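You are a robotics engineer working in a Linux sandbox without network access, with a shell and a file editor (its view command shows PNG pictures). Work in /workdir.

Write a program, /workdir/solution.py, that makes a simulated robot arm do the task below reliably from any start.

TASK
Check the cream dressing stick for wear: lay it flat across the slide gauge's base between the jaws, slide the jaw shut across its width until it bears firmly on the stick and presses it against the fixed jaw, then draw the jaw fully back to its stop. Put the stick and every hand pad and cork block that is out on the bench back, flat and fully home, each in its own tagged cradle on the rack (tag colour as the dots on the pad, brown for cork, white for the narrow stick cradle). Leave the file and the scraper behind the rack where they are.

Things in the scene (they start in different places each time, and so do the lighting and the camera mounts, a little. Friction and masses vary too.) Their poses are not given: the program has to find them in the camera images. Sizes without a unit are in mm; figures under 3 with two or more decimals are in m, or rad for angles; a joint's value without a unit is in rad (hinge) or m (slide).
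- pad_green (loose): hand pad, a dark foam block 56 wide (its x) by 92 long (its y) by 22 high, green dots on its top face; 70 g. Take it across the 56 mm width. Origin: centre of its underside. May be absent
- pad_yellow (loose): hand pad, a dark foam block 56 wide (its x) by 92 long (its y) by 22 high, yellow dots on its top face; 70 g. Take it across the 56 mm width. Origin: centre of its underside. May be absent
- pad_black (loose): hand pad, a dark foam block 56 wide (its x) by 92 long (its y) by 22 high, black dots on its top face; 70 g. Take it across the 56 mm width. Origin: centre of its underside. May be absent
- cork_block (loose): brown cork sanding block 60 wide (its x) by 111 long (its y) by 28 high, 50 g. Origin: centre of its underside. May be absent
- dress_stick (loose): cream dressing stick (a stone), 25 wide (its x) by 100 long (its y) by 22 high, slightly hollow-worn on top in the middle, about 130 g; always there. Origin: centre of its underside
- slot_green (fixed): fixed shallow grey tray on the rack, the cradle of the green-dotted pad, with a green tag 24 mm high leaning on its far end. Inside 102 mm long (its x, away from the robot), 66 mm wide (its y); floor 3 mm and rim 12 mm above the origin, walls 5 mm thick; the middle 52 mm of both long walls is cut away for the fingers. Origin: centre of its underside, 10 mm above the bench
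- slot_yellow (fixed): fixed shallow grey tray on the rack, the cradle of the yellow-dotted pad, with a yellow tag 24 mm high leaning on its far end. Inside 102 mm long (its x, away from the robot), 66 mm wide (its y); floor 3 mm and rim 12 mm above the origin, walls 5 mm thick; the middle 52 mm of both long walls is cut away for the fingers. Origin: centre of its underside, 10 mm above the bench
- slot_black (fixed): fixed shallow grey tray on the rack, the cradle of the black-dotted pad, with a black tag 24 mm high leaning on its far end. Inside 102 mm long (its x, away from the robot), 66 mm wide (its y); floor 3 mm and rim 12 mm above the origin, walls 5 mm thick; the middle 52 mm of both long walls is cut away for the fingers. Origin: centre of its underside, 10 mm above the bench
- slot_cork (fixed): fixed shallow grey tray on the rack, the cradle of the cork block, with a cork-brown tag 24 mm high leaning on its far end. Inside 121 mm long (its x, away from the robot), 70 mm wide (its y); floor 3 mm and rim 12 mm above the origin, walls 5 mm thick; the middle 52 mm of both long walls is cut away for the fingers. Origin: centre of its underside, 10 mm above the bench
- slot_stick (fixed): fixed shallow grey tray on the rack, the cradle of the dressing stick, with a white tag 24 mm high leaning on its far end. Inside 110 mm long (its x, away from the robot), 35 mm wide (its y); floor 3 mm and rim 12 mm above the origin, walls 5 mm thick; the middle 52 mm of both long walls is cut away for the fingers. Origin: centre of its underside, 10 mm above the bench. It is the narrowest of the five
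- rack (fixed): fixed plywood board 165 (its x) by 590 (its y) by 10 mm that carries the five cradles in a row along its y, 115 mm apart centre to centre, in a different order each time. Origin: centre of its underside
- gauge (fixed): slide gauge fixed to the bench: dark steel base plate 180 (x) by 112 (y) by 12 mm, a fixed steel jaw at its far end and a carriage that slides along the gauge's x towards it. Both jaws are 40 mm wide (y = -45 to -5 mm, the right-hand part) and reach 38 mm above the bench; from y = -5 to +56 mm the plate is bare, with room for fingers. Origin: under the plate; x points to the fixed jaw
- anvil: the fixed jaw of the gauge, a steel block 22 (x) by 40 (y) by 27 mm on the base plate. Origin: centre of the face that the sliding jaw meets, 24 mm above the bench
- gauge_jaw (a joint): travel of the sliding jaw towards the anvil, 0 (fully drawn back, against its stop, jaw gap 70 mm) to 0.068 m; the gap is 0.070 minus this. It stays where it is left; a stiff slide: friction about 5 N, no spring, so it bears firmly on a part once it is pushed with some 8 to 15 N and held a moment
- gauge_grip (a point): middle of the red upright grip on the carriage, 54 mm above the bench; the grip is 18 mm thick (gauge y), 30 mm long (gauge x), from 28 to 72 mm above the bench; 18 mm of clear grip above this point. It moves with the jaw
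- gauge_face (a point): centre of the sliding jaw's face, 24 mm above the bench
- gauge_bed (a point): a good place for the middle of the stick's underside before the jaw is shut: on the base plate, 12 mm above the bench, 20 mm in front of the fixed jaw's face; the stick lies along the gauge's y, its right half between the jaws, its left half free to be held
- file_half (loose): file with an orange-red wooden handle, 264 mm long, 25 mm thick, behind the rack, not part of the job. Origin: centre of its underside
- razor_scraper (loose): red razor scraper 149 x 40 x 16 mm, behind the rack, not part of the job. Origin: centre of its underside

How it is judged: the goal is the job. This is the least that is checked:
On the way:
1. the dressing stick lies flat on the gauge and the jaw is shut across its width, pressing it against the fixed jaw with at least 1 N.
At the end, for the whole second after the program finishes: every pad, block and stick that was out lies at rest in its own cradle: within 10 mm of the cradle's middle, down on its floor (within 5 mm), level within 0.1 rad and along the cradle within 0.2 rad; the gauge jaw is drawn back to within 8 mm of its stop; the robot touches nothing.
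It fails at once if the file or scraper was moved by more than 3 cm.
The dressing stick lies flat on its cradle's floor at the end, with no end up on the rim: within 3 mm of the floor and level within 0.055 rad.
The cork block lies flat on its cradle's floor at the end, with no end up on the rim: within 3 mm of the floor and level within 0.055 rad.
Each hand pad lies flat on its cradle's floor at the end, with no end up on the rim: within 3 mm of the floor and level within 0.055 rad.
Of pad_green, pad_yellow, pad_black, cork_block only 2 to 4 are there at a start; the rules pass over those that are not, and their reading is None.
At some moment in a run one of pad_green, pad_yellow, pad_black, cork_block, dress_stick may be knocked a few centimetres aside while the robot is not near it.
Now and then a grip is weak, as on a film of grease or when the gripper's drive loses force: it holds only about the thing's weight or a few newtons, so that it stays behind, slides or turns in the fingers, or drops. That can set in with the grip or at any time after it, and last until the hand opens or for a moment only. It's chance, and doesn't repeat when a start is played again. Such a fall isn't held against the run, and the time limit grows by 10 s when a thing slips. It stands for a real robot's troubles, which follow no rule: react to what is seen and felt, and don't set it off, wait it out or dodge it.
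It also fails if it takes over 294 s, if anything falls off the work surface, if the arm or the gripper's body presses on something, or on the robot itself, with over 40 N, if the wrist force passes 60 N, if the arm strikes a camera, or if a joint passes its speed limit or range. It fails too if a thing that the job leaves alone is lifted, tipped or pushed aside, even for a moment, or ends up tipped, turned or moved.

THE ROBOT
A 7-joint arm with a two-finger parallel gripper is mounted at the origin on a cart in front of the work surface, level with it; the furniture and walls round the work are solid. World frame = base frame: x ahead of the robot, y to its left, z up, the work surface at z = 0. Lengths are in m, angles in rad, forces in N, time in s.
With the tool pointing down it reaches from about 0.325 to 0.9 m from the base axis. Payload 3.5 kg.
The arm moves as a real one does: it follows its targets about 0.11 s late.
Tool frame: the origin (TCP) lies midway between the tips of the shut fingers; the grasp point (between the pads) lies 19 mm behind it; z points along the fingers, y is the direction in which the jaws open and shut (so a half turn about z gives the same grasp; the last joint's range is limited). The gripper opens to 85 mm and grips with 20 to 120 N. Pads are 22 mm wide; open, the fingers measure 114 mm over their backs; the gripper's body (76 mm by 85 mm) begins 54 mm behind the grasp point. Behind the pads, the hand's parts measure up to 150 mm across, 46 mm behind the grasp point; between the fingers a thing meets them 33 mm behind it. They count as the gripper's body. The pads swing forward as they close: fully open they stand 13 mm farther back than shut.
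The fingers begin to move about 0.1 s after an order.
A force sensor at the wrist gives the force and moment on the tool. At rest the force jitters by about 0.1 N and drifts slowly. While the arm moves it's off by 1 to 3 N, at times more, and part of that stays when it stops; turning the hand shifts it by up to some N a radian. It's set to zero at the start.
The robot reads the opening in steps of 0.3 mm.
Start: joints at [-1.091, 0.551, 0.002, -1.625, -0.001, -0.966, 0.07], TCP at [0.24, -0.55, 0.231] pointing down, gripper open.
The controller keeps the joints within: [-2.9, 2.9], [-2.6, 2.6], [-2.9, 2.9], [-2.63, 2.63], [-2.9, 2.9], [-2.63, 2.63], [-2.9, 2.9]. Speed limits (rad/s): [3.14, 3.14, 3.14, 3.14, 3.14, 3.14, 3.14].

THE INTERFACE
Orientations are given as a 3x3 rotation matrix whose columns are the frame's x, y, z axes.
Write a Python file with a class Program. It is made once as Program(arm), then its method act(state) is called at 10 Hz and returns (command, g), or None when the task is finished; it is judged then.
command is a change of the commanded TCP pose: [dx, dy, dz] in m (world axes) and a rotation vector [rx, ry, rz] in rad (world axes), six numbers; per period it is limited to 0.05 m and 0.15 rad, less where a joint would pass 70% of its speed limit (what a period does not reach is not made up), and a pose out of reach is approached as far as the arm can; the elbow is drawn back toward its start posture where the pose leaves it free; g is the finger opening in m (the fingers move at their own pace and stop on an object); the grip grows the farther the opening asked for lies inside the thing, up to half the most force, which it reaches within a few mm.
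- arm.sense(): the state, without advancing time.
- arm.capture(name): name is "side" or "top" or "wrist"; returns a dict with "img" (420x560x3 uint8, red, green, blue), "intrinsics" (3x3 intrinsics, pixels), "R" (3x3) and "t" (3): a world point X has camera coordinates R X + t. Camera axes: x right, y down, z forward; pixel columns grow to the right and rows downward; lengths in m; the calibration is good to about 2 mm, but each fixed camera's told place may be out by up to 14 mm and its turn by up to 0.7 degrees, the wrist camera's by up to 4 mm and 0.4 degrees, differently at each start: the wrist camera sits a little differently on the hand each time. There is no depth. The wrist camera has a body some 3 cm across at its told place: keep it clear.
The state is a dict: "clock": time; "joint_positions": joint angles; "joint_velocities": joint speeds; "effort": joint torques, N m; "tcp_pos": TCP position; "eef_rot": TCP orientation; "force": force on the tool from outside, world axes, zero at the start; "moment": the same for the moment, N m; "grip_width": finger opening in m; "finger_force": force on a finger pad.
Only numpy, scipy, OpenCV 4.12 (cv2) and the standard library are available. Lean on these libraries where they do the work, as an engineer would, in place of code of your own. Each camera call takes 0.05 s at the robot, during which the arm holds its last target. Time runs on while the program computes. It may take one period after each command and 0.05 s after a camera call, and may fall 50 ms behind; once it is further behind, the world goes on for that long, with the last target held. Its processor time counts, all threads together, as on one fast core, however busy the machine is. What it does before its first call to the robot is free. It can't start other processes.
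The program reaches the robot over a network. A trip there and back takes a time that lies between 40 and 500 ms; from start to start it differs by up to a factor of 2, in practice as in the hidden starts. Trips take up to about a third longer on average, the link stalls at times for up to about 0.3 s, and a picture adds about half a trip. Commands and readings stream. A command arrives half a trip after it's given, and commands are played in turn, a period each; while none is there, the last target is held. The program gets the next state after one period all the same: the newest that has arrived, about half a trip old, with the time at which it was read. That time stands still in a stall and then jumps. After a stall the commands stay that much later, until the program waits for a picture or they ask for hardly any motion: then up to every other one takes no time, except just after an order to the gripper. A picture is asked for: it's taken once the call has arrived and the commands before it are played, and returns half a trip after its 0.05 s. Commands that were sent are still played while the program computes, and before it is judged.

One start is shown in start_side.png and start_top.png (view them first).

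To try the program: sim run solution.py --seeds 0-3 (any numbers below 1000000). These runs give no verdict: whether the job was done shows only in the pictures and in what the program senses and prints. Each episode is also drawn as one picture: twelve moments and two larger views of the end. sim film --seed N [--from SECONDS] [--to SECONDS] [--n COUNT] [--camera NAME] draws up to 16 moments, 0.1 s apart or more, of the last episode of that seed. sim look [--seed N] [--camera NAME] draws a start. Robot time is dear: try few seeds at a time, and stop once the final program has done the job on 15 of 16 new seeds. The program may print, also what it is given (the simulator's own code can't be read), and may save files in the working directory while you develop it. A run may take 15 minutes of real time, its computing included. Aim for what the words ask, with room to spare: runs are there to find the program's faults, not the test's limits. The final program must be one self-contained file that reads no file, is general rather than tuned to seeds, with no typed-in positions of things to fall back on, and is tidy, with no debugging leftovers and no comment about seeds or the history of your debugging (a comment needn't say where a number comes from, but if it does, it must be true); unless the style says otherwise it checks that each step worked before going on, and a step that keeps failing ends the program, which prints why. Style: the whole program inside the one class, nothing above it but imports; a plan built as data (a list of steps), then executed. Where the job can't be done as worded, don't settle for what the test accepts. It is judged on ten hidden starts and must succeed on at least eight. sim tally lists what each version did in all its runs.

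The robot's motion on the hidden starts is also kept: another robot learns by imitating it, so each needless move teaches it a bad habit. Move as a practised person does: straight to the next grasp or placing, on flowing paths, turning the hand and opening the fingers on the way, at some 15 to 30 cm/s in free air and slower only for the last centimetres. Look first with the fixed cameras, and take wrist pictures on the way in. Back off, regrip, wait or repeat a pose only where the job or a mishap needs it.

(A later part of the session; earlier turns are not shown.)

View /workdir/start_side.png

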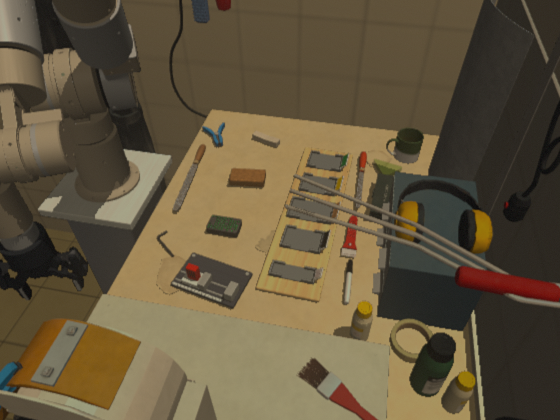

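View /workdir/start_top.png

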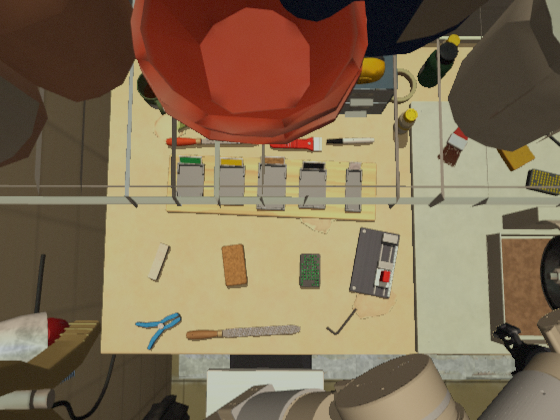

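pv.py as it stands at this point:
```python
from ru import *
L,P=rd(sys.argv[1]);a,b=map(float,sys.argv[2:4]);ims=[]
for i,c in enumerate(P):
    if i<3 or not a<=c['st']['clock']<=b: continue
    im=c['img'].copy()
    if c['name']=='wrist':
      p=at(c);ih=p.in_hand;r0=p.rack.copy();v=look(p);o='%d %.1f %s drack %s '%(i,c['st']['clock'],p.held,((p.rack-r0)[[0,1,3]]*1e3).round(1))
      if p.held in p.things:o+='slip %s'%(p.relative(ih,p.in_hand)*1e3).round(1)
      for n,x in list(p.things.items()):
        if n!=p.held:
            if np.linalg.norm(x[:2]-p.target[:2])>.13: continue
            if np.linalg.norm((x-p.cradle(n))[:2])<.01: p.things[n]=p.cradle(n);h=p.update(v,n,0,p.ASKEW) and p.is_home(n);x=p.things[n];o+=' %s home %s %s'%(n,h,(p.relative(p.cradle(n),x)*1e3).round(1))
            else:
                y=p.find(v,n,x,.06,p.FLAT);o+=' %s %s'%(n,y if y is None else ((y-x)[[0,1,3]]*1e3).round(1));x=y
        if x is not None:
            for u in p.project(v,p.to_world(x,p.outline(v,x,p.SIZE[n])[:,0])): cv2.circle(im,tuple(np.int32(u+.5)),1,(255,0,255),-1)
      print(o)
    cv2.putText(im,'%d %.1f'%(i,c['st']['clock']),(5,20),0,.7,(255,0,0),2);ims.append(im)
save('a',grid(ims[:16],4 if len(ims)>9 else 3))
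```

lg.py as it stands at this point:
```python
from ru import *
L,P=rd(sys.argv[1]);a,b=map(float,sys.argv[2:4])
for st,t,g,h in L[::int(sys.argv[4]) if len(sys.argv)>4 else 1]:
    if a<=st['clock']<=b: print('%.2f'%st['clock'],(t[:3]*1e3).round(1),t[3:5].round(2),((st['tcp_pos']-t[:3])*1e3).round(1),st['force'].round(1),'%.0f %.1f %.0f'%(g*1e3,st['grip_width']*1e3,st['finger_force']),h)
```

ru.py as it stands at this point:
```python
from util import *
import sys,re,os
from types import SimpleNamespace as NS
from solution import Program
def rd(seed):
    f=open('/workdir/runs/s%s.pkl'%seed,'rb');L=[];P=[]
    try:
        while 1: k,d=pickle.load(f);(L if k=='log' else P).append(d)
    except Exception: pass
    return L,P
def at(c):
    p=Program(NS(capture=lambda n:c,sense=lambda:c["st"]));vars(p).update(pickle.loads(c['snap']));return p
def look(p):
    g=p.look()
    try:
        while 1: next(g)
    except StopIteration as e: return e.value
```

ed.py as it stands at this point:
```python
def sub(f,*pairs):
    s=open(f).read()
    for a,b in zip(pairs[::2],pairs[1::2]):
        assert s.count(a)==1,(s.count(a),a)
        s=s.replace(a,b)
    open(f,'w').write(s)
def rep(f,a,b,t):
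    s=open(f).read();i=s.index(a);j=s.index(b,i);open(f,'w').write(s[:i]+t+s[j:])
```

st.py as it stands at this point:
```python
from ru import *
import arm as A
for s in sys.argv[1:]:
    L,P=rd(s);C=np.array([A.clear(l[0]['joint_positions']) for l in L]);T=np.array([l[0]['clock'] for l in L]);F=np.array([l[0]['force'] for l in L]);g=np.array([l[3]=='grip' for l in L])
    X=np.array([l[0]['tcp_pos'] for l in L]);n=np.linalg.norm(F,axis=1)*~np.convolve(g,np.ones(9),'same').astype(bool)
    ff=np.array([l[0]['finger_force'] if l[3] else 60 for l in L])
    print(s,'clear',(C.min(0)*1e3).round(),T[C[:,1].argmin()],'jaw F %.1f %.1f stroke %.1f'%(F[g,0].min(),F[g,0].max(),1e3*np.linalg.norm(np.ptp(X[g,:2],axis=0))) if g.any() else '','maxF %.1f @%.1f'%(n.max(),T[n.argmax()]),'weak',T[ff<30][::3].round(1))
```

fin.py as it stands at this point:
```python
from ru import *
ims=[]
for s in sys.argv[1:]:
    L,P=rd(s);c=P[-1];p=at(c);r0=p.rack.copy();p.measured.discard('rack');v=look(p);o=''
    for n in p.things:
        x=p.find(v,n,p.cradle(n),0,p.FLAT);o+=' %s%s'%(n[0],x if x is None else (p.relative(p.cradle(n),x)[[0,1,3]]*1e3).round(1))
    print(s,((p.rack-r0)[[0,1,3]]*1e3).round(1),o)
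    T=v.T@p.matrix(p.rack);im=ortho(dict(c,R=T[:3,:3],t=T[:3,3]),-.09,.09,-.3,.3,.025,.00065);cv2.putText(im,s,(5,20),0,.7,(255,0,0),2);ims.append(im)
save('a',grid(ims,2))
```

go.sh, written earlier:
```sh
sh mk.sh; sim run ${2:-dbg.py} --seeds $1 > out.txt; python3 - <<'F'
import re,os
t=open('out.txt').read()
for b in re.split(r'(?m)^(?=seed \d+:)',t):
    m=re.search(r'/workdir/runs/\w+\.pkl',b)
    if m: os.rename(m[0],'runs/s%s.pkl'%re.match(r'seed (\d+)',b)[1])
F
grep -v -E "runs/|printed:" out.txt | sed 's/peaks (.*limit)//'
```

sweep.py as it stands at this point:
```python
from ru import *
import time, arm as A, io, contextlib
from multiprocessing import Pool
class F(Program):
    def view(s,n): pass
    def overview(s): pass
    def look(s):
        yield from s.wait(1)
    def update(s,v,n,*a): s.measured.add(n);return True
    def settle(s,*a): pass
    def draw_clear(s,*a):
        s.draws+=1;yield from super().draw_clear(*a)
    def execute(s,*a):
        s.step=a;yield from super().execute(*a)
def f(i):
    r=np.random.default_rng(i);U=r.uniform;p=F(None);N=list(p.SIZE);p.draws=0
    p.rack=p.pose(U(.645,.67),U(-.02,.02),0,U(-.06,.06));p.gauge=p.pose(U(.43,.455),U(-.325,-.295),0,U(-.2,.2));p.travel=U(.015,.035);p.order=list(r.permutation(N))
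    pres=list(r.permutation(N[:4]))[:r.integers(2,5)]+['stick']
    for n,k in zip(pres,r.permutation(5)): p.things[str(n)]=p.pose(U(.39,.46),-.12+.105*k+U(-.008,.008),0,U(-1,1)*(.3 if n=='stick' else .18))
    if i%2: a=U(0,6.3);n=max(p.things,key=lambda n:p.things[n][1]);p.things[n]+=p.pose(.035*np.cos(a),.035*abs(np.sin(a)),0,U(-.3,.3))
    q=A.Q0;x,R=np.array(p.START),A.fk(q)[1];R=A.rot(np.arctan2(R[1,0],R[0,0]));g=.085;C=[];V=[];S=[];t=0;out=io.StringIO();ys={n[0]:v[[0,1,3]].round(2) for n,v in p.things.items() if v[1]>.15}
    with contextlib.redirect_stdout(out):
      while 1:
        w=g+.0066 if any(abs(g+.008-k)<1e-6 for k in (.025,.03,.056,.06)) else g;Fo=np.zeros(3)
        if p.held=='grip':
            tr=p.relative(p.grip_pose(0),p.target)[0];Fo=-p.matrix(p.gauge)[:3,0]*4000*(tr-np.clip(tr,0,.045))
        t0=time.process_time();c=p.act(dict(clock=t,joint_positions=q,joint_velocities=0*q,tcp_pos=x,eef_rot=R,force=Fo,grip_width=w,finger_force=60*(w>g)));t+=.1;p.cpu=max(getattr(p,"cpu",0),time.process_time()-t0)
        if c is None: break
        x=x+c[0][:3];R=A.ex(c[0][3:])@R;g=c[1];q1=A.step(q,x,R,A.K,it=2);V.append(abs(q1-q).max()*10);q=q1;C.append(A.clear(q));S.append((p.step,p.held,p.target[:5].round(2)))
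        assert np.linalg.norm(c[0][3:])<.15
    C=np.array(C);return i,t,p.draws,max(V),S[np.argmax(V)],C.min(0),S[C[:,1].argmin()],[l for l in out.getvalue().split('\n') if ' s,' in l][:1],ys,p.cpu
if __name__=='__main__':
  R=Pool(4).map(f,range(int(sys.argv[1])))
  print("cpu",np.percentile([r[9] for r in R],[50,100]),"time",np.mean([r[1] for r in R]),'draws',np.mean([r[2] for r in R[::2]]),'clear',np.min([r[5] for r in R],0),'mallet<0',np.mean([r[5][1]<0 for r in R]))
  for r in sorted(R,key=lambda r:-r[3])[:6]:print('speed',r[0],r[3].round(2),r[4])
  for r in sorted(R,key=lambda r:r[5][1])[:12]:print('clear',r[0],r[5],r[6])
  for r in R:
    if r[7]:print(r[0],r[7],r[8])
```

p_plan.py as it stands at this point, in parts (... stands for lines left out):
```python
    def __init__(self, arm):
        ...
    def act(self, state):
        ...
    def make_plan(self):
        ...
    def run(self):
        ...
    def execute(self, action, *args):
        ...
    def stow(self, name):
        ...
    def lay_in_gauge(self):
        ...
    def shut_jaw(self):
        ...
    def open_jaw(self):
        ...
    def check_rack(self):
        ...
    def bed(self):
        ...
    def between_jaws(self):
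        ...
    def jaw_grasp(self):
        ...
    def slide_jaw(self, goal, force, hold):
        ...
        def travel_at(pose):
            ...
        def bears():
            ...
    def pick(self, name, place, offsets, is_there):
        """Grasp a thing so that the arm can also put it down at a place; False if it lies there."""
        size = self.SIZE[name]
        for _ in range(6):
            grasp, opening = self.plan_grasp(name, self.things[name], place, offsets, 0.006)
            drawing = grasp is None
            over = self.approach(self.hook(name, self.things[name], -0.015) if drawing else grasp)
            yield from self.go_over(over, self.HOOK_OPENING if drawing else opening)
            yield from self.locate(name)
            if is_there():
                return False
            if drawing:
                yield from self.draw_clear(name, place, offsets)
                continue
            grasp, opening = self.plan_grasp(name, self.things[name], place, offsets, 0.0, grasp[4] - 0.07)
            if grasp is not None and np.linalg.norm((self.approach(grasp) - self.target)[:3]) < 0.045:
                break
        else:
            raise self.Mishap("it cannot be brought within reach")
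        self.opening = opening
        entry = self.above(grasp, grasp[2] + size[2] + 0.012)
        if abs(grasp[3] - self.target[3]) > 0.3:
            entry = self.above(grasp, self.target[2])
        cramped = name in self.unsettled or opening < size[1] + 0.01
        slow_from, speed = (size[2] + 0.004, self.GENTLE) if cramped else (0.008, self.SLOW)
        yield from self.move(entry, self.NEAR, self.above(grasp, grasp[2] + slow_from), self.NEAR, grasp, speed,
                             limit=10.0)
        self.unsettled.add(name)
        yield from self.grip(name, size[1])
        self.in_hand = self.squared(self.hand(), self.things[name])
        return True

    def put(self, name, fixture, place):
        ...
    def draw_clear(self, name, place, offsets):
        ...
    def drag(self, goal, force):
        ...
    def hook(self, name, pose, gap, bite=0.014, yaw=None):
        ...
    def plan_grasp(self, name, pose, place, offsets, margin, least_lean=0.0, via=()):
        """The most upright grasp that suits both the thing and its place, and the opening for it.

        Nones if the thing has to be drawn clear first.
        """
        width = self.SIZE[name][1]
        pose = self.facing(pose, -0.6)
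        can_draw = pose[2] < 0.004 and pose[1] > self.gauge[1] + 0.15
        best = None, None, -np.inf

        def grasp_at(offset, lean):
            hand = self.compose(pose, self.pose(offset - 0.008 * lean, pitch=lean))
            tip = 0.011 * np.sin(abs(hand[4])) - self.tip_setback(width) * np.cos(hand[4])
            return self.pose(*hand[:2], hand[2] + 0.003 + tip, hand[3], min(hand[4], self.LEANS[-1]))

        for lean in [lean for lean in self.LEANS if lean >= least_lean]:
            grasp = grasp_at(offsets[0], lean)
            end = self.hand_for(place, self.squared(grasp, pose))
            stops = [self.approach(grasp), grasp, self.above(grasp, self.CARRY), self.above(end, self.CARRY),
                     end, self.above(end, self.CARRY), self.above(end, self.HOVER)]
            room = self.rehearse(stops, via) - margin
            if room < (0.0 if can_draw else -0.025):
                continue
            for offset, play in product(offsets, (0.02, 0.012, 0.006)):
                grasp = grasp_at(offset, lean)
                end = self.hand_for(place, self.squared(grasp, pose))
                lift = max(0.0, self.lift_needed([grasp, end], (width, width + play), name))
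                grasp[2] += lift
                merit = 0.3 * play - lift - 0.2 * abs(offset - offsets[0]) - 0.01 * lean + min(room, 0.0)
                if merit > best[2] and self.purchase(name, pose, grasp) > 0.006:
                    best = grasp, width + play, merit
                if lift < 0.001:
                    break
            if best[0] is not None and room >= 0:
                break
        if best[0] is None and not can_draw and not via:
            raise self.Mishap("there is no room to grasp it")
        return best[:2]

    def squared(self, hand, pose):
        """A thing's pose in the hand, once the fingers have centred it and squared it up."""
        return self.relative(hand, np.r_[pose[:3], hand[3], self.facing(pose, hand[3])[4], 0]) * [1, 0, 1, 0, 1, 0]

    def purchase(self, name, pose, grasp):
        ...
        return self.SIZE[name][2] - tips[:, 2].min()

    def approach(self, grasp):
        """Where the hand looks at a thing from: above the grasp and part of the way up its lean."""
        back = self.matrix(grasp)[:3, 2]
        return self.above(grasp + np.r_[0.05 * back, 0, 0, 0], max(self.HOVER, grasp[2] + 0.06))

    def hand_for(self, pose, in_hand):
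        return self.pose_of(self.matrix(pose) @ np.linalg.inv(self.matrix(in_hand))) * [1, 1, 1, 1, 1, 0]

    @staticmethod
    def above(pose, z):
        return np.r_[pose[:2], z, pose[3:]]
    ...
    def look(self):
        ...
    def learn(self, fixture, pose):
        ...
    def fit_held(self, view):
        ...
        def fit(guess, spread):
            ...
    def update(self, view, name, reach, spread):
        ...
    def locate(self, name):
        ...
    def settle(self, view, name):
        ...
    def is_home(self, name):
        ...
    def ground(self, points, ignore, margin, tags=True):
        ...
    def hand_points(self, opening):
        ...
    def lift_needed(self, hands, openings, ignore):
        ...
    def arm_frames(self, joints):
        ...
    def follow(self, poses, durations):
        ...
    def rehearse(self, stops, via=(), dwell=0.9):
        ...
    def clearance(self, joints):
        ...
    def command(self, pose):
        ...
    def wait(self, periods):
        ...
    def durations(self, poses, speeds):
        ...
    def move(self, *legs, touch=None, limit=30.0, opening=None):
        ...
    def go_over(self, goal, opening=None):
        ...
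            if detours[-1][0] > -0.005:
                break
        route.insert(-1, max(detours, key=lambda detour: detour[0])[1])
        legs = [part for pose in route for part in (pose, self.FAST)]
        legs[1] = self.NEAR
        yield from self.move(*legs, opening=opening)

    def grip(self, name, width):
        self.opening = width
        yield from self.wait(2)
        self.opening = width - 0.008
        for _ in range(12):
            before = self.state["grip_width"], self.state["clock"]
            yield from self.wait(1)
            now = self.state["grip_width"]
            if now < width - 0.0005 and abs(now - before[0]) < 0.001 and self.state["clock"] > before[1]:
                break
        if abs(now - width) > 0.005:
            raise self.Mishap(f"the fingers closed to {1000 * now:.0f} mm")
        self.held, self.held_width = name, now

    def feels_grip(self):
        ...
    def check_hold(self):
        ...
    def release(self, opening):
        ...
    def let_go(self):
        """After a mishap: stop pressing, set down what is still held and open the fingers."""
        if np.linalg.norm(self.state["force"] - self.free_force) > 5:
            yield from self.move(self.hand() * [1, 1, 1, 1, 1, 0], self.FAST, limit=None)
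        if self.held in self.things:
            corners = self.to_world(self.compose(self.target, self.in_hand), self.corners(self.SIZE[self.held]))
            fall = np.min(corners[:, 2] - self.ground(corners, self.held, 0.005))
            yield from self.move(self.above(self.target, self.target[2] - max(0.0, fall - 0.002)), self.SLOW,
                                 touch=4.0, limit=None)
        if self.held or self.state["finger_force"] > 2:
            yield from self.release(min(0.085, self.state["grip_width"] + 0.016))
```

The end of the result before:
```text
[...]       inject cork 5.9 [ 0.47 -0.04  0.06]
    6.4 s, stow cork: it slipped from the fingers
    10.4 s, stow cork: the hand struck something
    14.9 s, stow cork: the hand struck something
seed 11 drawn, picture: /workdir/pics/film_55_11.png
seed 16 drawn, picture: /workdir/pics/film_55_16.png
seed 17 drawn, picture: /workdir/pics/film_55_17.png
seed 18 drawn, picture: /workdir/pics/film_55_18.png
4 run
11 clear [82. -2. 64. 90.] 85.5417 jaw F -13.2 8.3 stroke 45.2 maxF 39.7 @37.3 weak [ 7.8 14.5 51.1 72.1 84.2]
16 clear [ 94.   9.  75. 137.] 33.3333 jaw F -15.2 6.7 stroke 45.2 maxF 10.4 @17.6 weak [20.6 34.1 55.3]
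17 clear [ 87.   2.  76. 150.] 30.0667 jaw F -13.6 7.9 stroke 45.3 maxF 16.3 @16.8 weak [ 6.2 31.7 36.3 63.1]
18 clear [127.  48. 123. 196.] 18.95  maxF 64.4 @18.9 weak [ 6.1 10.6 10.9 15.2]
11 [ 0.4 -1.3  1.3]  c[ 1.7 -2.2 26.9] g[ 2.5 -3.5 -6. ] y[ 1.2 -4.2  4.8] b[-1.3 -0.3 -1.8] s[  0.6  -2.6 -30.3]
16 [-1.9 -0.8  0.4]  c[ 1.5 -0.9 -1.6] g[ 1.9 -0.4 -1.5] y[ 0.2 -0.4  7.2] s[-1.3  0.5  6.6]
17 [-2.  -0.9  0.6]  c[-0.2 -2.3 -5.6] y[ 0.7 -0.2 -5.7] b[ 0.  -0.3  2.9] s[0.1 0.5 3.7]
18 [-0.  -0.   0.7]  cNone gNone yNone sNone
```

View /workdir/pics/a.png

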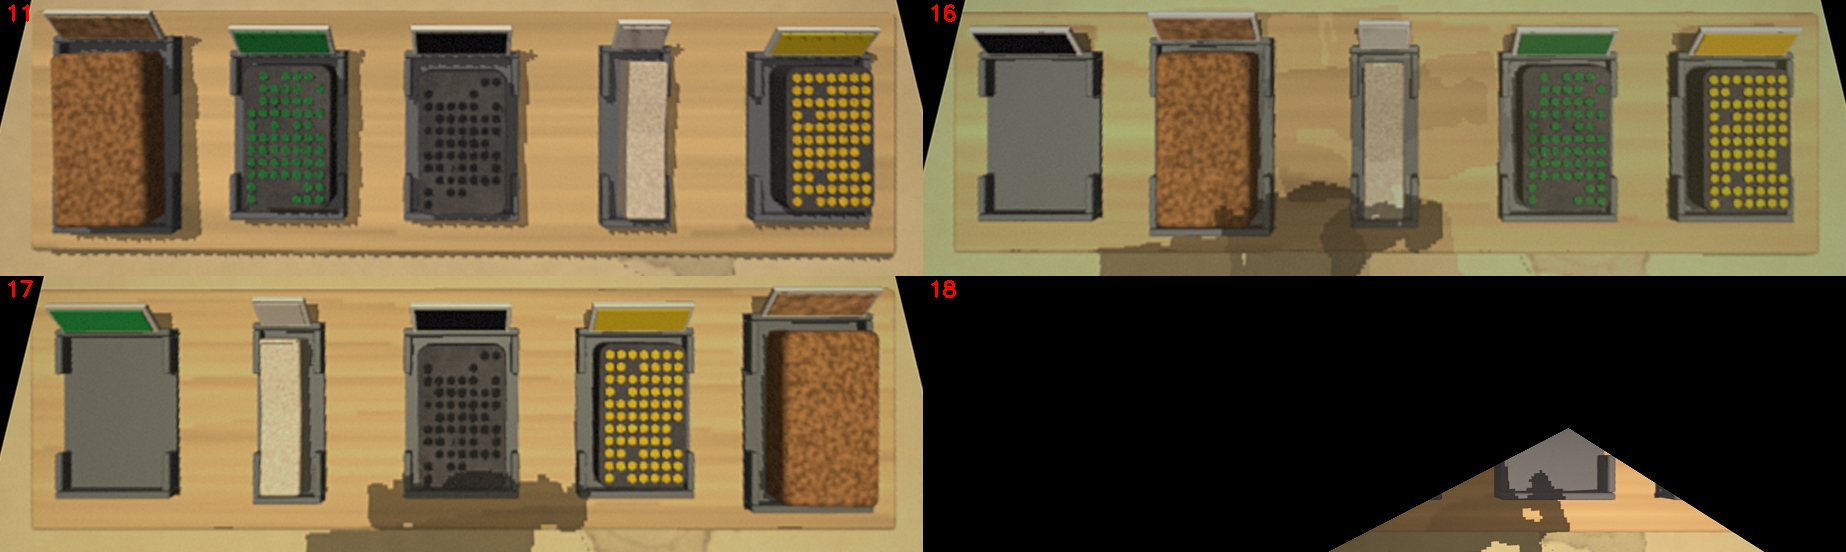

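```bash
cd /workdir && export OMP_NUM_THREADS=1; cp runs/s18.pkl runs/s18a.pkl; sed -i "s/def overview(s): pass/def overview(s): s.measured|={'rack','gauge'}/" sweep.py; python3 sweep.py 80 | cut -c1-200 | head -30; python3 pv.py 18 3 20; python3 lg.py 18 9 10.8 2; python3 lg.py 18 17.5 20;python3 - <<'E'
from ru import *
np.set_printoptions(precision=3,suppress=True)
for c in rd(18)[1][4:]:
    p=at(c);list(p.locate('cork'));print(c['st']['clock'],p.things)
E
```

View /workdir/pics/a.png

```text
cpu [0.3528 1.1112] time 49.66500000000043 draws 1.4 clear [ 0.0772 -0.0091  0.0558  0.0628] mallet<0 0.1
speed 55 1.46 (('lay_in_gauge',), None, array([ 0.37,  0.31,  0.08, -1.47,  0.68]))
speed 12 1.45 (('lay_in_gauge',), None, array([ 0.41,  0.21,  0.01, -1.65,  0.68]))
speed 63 1.44 (('stow', 'cork'), None, array([ 0.43,  0.3 ,  0.08, -1.39,  0.62]))
speed 53 1.43 (('lay_in_gauge',), None, array([ 0.43,  0.22,  0.01, -1.65,  0.68]))
speed 66 1.42 (('stow', 'green'), None, array([ 0.43,  0.3 ,  0.08, -1.39,  0.63]))
speed 67 1.42 (('stow', 'black'), None, array([ 0.42,  0.22,  0.08, -1.37,  0.61]))
clear 61 [ 0.0772 -0.0091  0.0558  0.0725] (('check_rack',), None, array([0.64, 0.24, 0.08, 0.02, 0.15]))
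clear 11 [ 0.0797 -0.0066  0.0598  0.0834] (('stow', 'stick'), None, array([0.64, 0.23, 0.08, 0.01, 0.15]))
clear 7 [ 0.0795 -0.0041  0.0602  0.127 ] (('stow', 'green'), None, array([ 0.43,  0.2 ,  0.02, -0.1 ,  0.56]))
clear 4 [ 0.0868 -0.0019  0.0658  0.0817] (('stow', 'stick'), None, array([0.65, 0.23, 0.08, 0.06, 0.15]))
clear 24 [ 0.086  -0.0012  0.0664  0.0873] (('stow', 'cork'), None, array([ 0.64,  0.23,  0.08, -0.01,  0.16]))
clear 5 [ 0.0863 -0.0012  0.0643  0.072 ] (('check_rack',), None, array([0.66, 0.24, 0.08, 0.  , 0.15]))
clear 17 [ 0.0817 -0.0011  0.0626  0.0953] (('stow', 'yellow'), 'yellow', array([0.44, 0.19, 0.02, 0.02, 0.56]))
clear 66 [ 0.087  -0.0008  0.0661  0.0786] (('stow', 'green'), None, array([ 0.6 ,  0.26,  0.08, -0.45,  0.29]))
clear 31 [0.0842 0.0005 0.0632 0.0968] (('stow', 'green'), 'green', array([0.45, 0.19, 0.05, 0.05, 0.56]))
clear 54 [0.0844 0.0017 0.0666 0.0871] (('stow', 'green'), 'green', array([ 0.6 ,  0.19,  0.06, -0.08,  0.3 ]))
clear 23 [0.0899 0.0025 0.0675 0.0802] (('stow', 'black'), None, array([ 0.66,  0.24,  0.08, -0.06,  0.16]))
clear 49 [0.0873 0.0031 0.0701 0.1372] (('stow', 'green'), 'green', array([ 0.43,  0.19,  0.05, -0.13,  0.56]))
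4 7.4 None drack [-0.6  0.   0. ]  cork None green [-0.4  0.3  2.8]
5 12.2 None drack [ 2.9  1.1 -7.7]  cork [ -17.5   -5.1 -185.2] green [-0.6  1.   9.5]
6 16.6 None drack [-0.  -0.   0.4]  cork [ -15.8   -2.  -195.8] green [0.1 0.  1.6]
9.12 [475.9 -57.2  28.7] [0.36 0.4 ] [ 0.3 -0.   7.9] [ 0.4 -2.2  0.8] 80 80.1 0 None
9.32 [475.9 -57.2  22.8] [0.36 0.4 ] [0.2 0.1 7.7] [ 0.6 -2.   0.8] 80 80.1 0 None
9.53 [475.9 -57.2  19.6] [0.36 0.4 ] [0.2 0.2 4.8] [ 0.3 -2.2  0.8] 80 80.1 0 None
9.72 [475.9 -57.2  19.4] [0.36 0.4 ] [0.  0.2 0.9] [ 0.1 -2.1  0.6] 60 80.1 0 None
9.93 [475.9 -57.2  19.4] [0.36 0.4 ] [ 0.7 -0.5  0.7] [ 3.3 -5.3  8. ] 52 74.3 4 None
10.12 [475.9 -57.2  19.4] [0.36 0.4 ] [ 2.4 -2.5  4.7] [ 5.2  1.3 39.7] 52 58.7 53 None
10.32 [475.9 -57.2  27.4] [0.36 0.4 ] [ 2.4 -2.5 -3. ] [ 4.3 -0.8 34.4] 52 58.5 51 cork
10.53 [477.  -58.6  26.6] [0.36 0.41] [-0.5 -0.8  2.6] [ 0.7 -0.3 32.9] 52 52.7 30 cork
10.72 [477.6 -59.4  26.2] [0.35 0.41] [-1.2 -0.3  3.9] [-0.7 -1.5 21.7] 52 52.5 22 cork
17.55 [478.1 -55.1  41.5] [0.48 0.44] [0.6 0.9 9.9] [ 0.4 -1.5  1.1] 80 80.1 0 None
17.65 [478.1 -55.1  38.5] [0.48 0.44] [0.6 0.6 8.1] [ 0.6 -2.2  0.5] 80 80.1 0 None
17.75 [478.1 -55.1  35.5] [0.48 0.44] [0.7 0.3 7.7] [ 0.2 -2.   0.7] 80 80.1 0 None
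17.85 [478.1 -55.1  32.5] [0.48 0.44] [0.6 0.1 7.8] [ 0.4 -2.2  0.6] 80 80.1 0 None
17.95 [478.1 -55.1  29.5] [0.48 0.44] [0.5 0.1 7.8] [ 0.7 -2.2  0.7] 80 80.1 0 None
18.05 [478.1 -55.1  26.5] [0.48 0.44] [ 0.4 -0.   7.8] [ 0.7 -2.3  0.6] 80 80.1 0 None
18.15 [478.1 -55.1  23.5] [0.48 0.44] [ 0.2 -0.   7.8] [ 0.7 -2.1  1.2] 80 80.1 0 None
18.25 [478.1 -55.1  21.2] [0.48 0.44] [0.1 0.  7. ] [ 0.4 -2.4  1.2] 80 80.1 0 None
18.35 [478.1 -55.1  19.9] [0.48 0.44] [-0.1  0.1  5.3] [ 0.7 -2.3  0.7] 80 80.1 0 None
18.45 [478.1 -55.1  19.5] [0.48 0.44] [-0.4  0.1  3. ] [ 0.6 -2.5  0.6] 80 80.1 0 None
18.55 [478.1 -55.1  19.5] [0.48 0.44] [-0.3  0.1  1.2] [ 0.4 -2.4  0.5] 60 80.1 0 None
18.65 [478.1 -55.1  19.5] [0.48 0.44] [-0.2  0.1  0.5] [ 0.4 -2.3  1.1] 60 80.1 0 None
18.75 [478.1 -55.1  19.5] [0.48 0.44] [ 1.4 -1.2  1.1] [ 5.4 -8.7 11.7] 52 74.3 7 None
18.85 [478.1 -55.1  19.5] [0.48 0.44] [ 4.2 -4.1  4. ] [ 5.7 -1.  37.6] 52 61.5 37 None
18.95 [478.1 -55.1  19.5] [0.48 0.44] [ 3.2 -3.4  6. ] [12.2  8.6 62.6] 52 57.0 61 None
7.4167 {'cork': array([ 0.48 , -0.057,  0.017,  0.119, -0.034,  0.485]), 'green': array([ 0.42 , -0.017,  0.   , -0.056,  0.   ,  0.   ]), 'yellow': array([ 0.446,  0.288,  0.   , -0.095,  0.   ,  0.   ]), 'stick': array([ 0.44,  0.08,  0.  , -0.26,  0.  ,  0.  ])}
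12.225 {'cork': array([ 0.475, -0.056,  0.015,  0.183, -0.005,  0.485]), 'green': array([ 0.419, -0.016,  0.   , -0.046,  0.   ,  0.   ]), 'yellow': array([ 0.447,  0.288,  0.   , -0.095,  0.   ,  0.   ]), 'stick': array([ 0.44 ,  0.08 ,  0.   , -0.259,  0.   ,  0.   ])}
16.6167 {'cork': array([ 0.474, -0.056,  0.015,  0.234, -0.002,  0.481]), 'green': array([ 0.419, -0.016,  0.   , -0.044,  0.   ,  0.   ]), 'yellow': array([ 0.447,  0.288,  0.   , -0.095,  0.   ,  0.   ]), 'stick': array([ 0.44 ,  0.08 ,  0.   , -0.259,  0.   ,  0.   ])}
```

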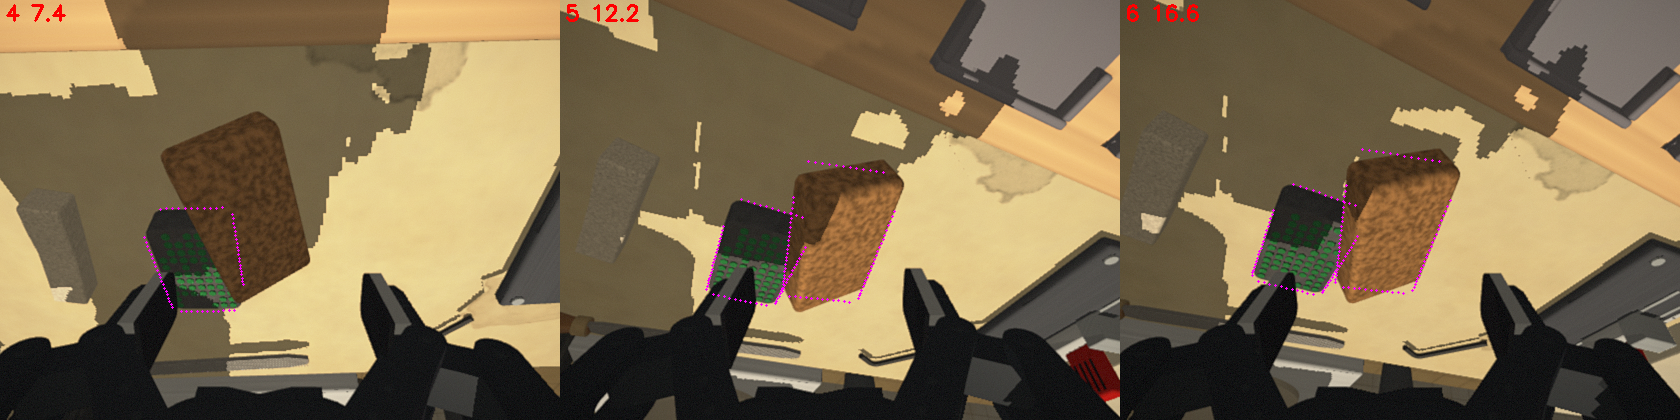

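```bash
cd /workdir && export OMP_NUM_THREADS=1; cat > e11.py <<'E'
from ed import *
f='p_plan.py'
rep(f,'''        entry = self.above(grasp, grasp[2] + size[2]''','''        self.in_hand = self.squared(self.hand()''','''        turning = abs(grasp[3] - self.target[3]) > 0.3
        entry = self.raised(grasp, self.target[2] - grasp[2] if turning else size[2] + 0.012)
        cramped = name in self.unsettled or opening < size[1] + 0.01
        slow_from, speed = (size[2] + 0.004, self.GENTLE) if cramped else (0.008, self.SLOW)
        yield from self.move(entry, self.NEAR, self.raised(grasp, slow_from), self.NEAR, grasp, speed, limit=10.0)
        self.unsettled.add(name)
        yield from self.grip(name, size[1], cramped)
''')
sub(f,'''        pose = self.facing(pose, -0.6)
''','''        pose = self.facing(pose, -0.6)
        pose[5] = np.clip(pose[5], -0.55, 0.55) * (name != "stick")   # its outline hides which way it rolled
''',
'''return self.pose(*hand[:2], hand[2] + 0.003 + tip, hand[3], min(hand[4], self.LEANS[-1]))''',
'''return self.raised(self.pose(*hand[:4], min(hand[4], self.LEANS[-1]), hand[5]), 0.003 + tip)''',
'grasp[2] += lift','grasp = self.raised(grasp, lift)',
'''self.relative(hand, np.r_[pose[:3], hand[3], self.facing(pose, hand[3])[4], 0]) *''','''self.relative(hand, self.facing(pose, hand[3])) *''',
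'''    def hand_for(''','''    def raised(self, hand, rise):
        """The hand higher up, the same thing still midway between its fingers."""
        across = self.matrix(hand)[:3, 1]
        up = [0, 0, 1] - across * across[2]
        return hand + self.pose(*up * rise / up[2])

    def hand_for(''',
'self.hand() * [1, 1, 1, 1, 1, 0], self.FAST','np.r_[self.hand()[:3], self.target[3:]], self.FAST',
'''    def grip(self, name, width):
''','''    def grip(self, name, width, gently=False):
        while gently and self.opening > width:
            self.opening -= 0.003
            yield from self.wait(1)
            if np.linalg.norm(self.state["force"] - self.free_force) > 18:
                raise self.Mishap("the fingers jam on it")
''')
E
python3 e11.py; sh go.sh 18-21 inj.py; python3 st.py 18 19 20 21; python3 fin.py 18 19 20 21
```

View /workdir/pics/a.png

```text
seed 18: ran (65.82 s, 0.78 s of it while the program computed)
  : {'wrist_N': 18.98, 'joint_speed': 0.42}
      inject cork 5.8 [ 0.47 -0.04  0.06]
    6.3 s, stow cork: it slipped from the fingers
      inject green 21.7 [ 0.64 -0.22  0.03]
      inject stick 27.9 [ 0.45 -0.07  0.06]
    28.4 s, lay_in_gauge: it slipped from the fingers
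      inject stick 34.8 [ 0.48 -0.3   0.02]
    The jaw bears on the stick at a gap of about 25 mm.
    Done: the stick is gauged and everything is in its cradle.
seed 19: ran (87.57 s, 1.88 s of it while the program computed)
  : {'wrist_N': 27.9, 'joint_speed': 0.42}
      inject yellow 6.5 [ 0.64 -0.21  0.06]
    7.0 s, stow yellow: it slipped from the fingers
      inject black 19.1 [0.63 0.22 0.06]
    19.6 s, stow black: it slipped from the fingers
    The jaw bears on the stick at a gap of about 25 mm.
      inject stick 46.1 [ 0.58 -0.16  0.07]
    46.6 s, stow stick: it slipped from the fingers
      inject stick 56.7 [ 0.62 -0.1   0.03]
    58.4 s, stow stick: it is not fully home
    65.4 s, stow stick: it is not fully home
    72.2 s, stow stick: it is not fully home
    79.1 s, stow stick: it is not fully home
    86.2 s, stow stick: it is not fully home
    Giving up: stow stick failed 6 times
seed 20: stopped at 0.40 s: the program stopped with an error, or used up its computing time (0.4 s)
  : {'wrist_N': 0.17, 'joint_speed': 0.0}
    Traceback (most recent call last):
      File "/workdir/inj.py", line 1195, in act
        if not hasattr(s,'_rng'): s._rng=np.random.default_rng(int(abs(s.rack[1])*1e7));s._n=0;s._k={};s._open=0;s._at=None
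                                                                       ~~~~~~^^^
    TypeError: 'NoneType' object is not subscriptable
    Giving up: the rack or the gauge is not in sight
seed 21: ran (76.05 s, 1.32 s of it while the program computed)
  : {'wrist_N': 17.4, 'joint_speed': 0.36}
      inject black 6.4 [0.65 0.1  0.06]
    7.1 s, stow black: it slipped from the fingers
      inject stick 18.6 [ 0.44 -0.14  0.06]
    19.1 s, lay_in_gauge: it slipped from the fingers
      inject stick 25.1 [ 0.48 -0.3   0.05]
    The jaw bears on the stick at a gap of about 25 mm.
      inject green 58.5 [0.66 0.23 0.04]
      inject yellow 71.9 [0.65 0.   0.03]
    Done: the stick is gauged and everything is in its cradle.
seed 18 drawn, picture: /workdir/pics/film_59_18.png
seed 19 drawn, picture: /workdir/pics/film_59_19.png
seed 21 drawn, picture: /workdir/pics/film_59_21.png
4 run
18 clear [87.  8. 71. 80.] 50.1917 jaw F -13.3 8.4 stroke 45.2 maxF 16.0 @14.1 weak [ 6.  21.9 28.3]
19 clear [83.  1. 59. 71.] 25.2 jaw F -14.9 7.3 stroke 45.2 maxF 46.9 @4.9 weak [ 6.7 19.4 46.4 57. ]
20 clear [298. 322. 301. 384.] 0.0  maxF 0.0 @0.0 weak []
21 clear [88. 10. 84. 88.] 13.9 jaw F -12.9 6.9 stroke 45.2 maxF 10.7 @34.4 weak [ 6.6 18.8 25.3]
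18 [-0.6  0.2  2. ]  c[-1.6  0.2 -3.9] g[ 0.  -4.7 -0.6] y[-0.1 -0.5 -1.4] s[ 0.6 -0.1 -0.6]
19 [ 0.3 -0.2 -0.7]  cNone y[0.4 0.1 2.6] bNone sNone
Traceback (most recent call last):
  File "/workdir/fin.py", line 4, in <module>
    L,P=rd(s);c=P[-1];p=at(c);r0=p.rack.copy();p.measured.discard('rack');v=look(p);o=''
                                 ^^^^^^^^^^^
AttributeError: 'NoneType' object has no attribute 'copy'
```

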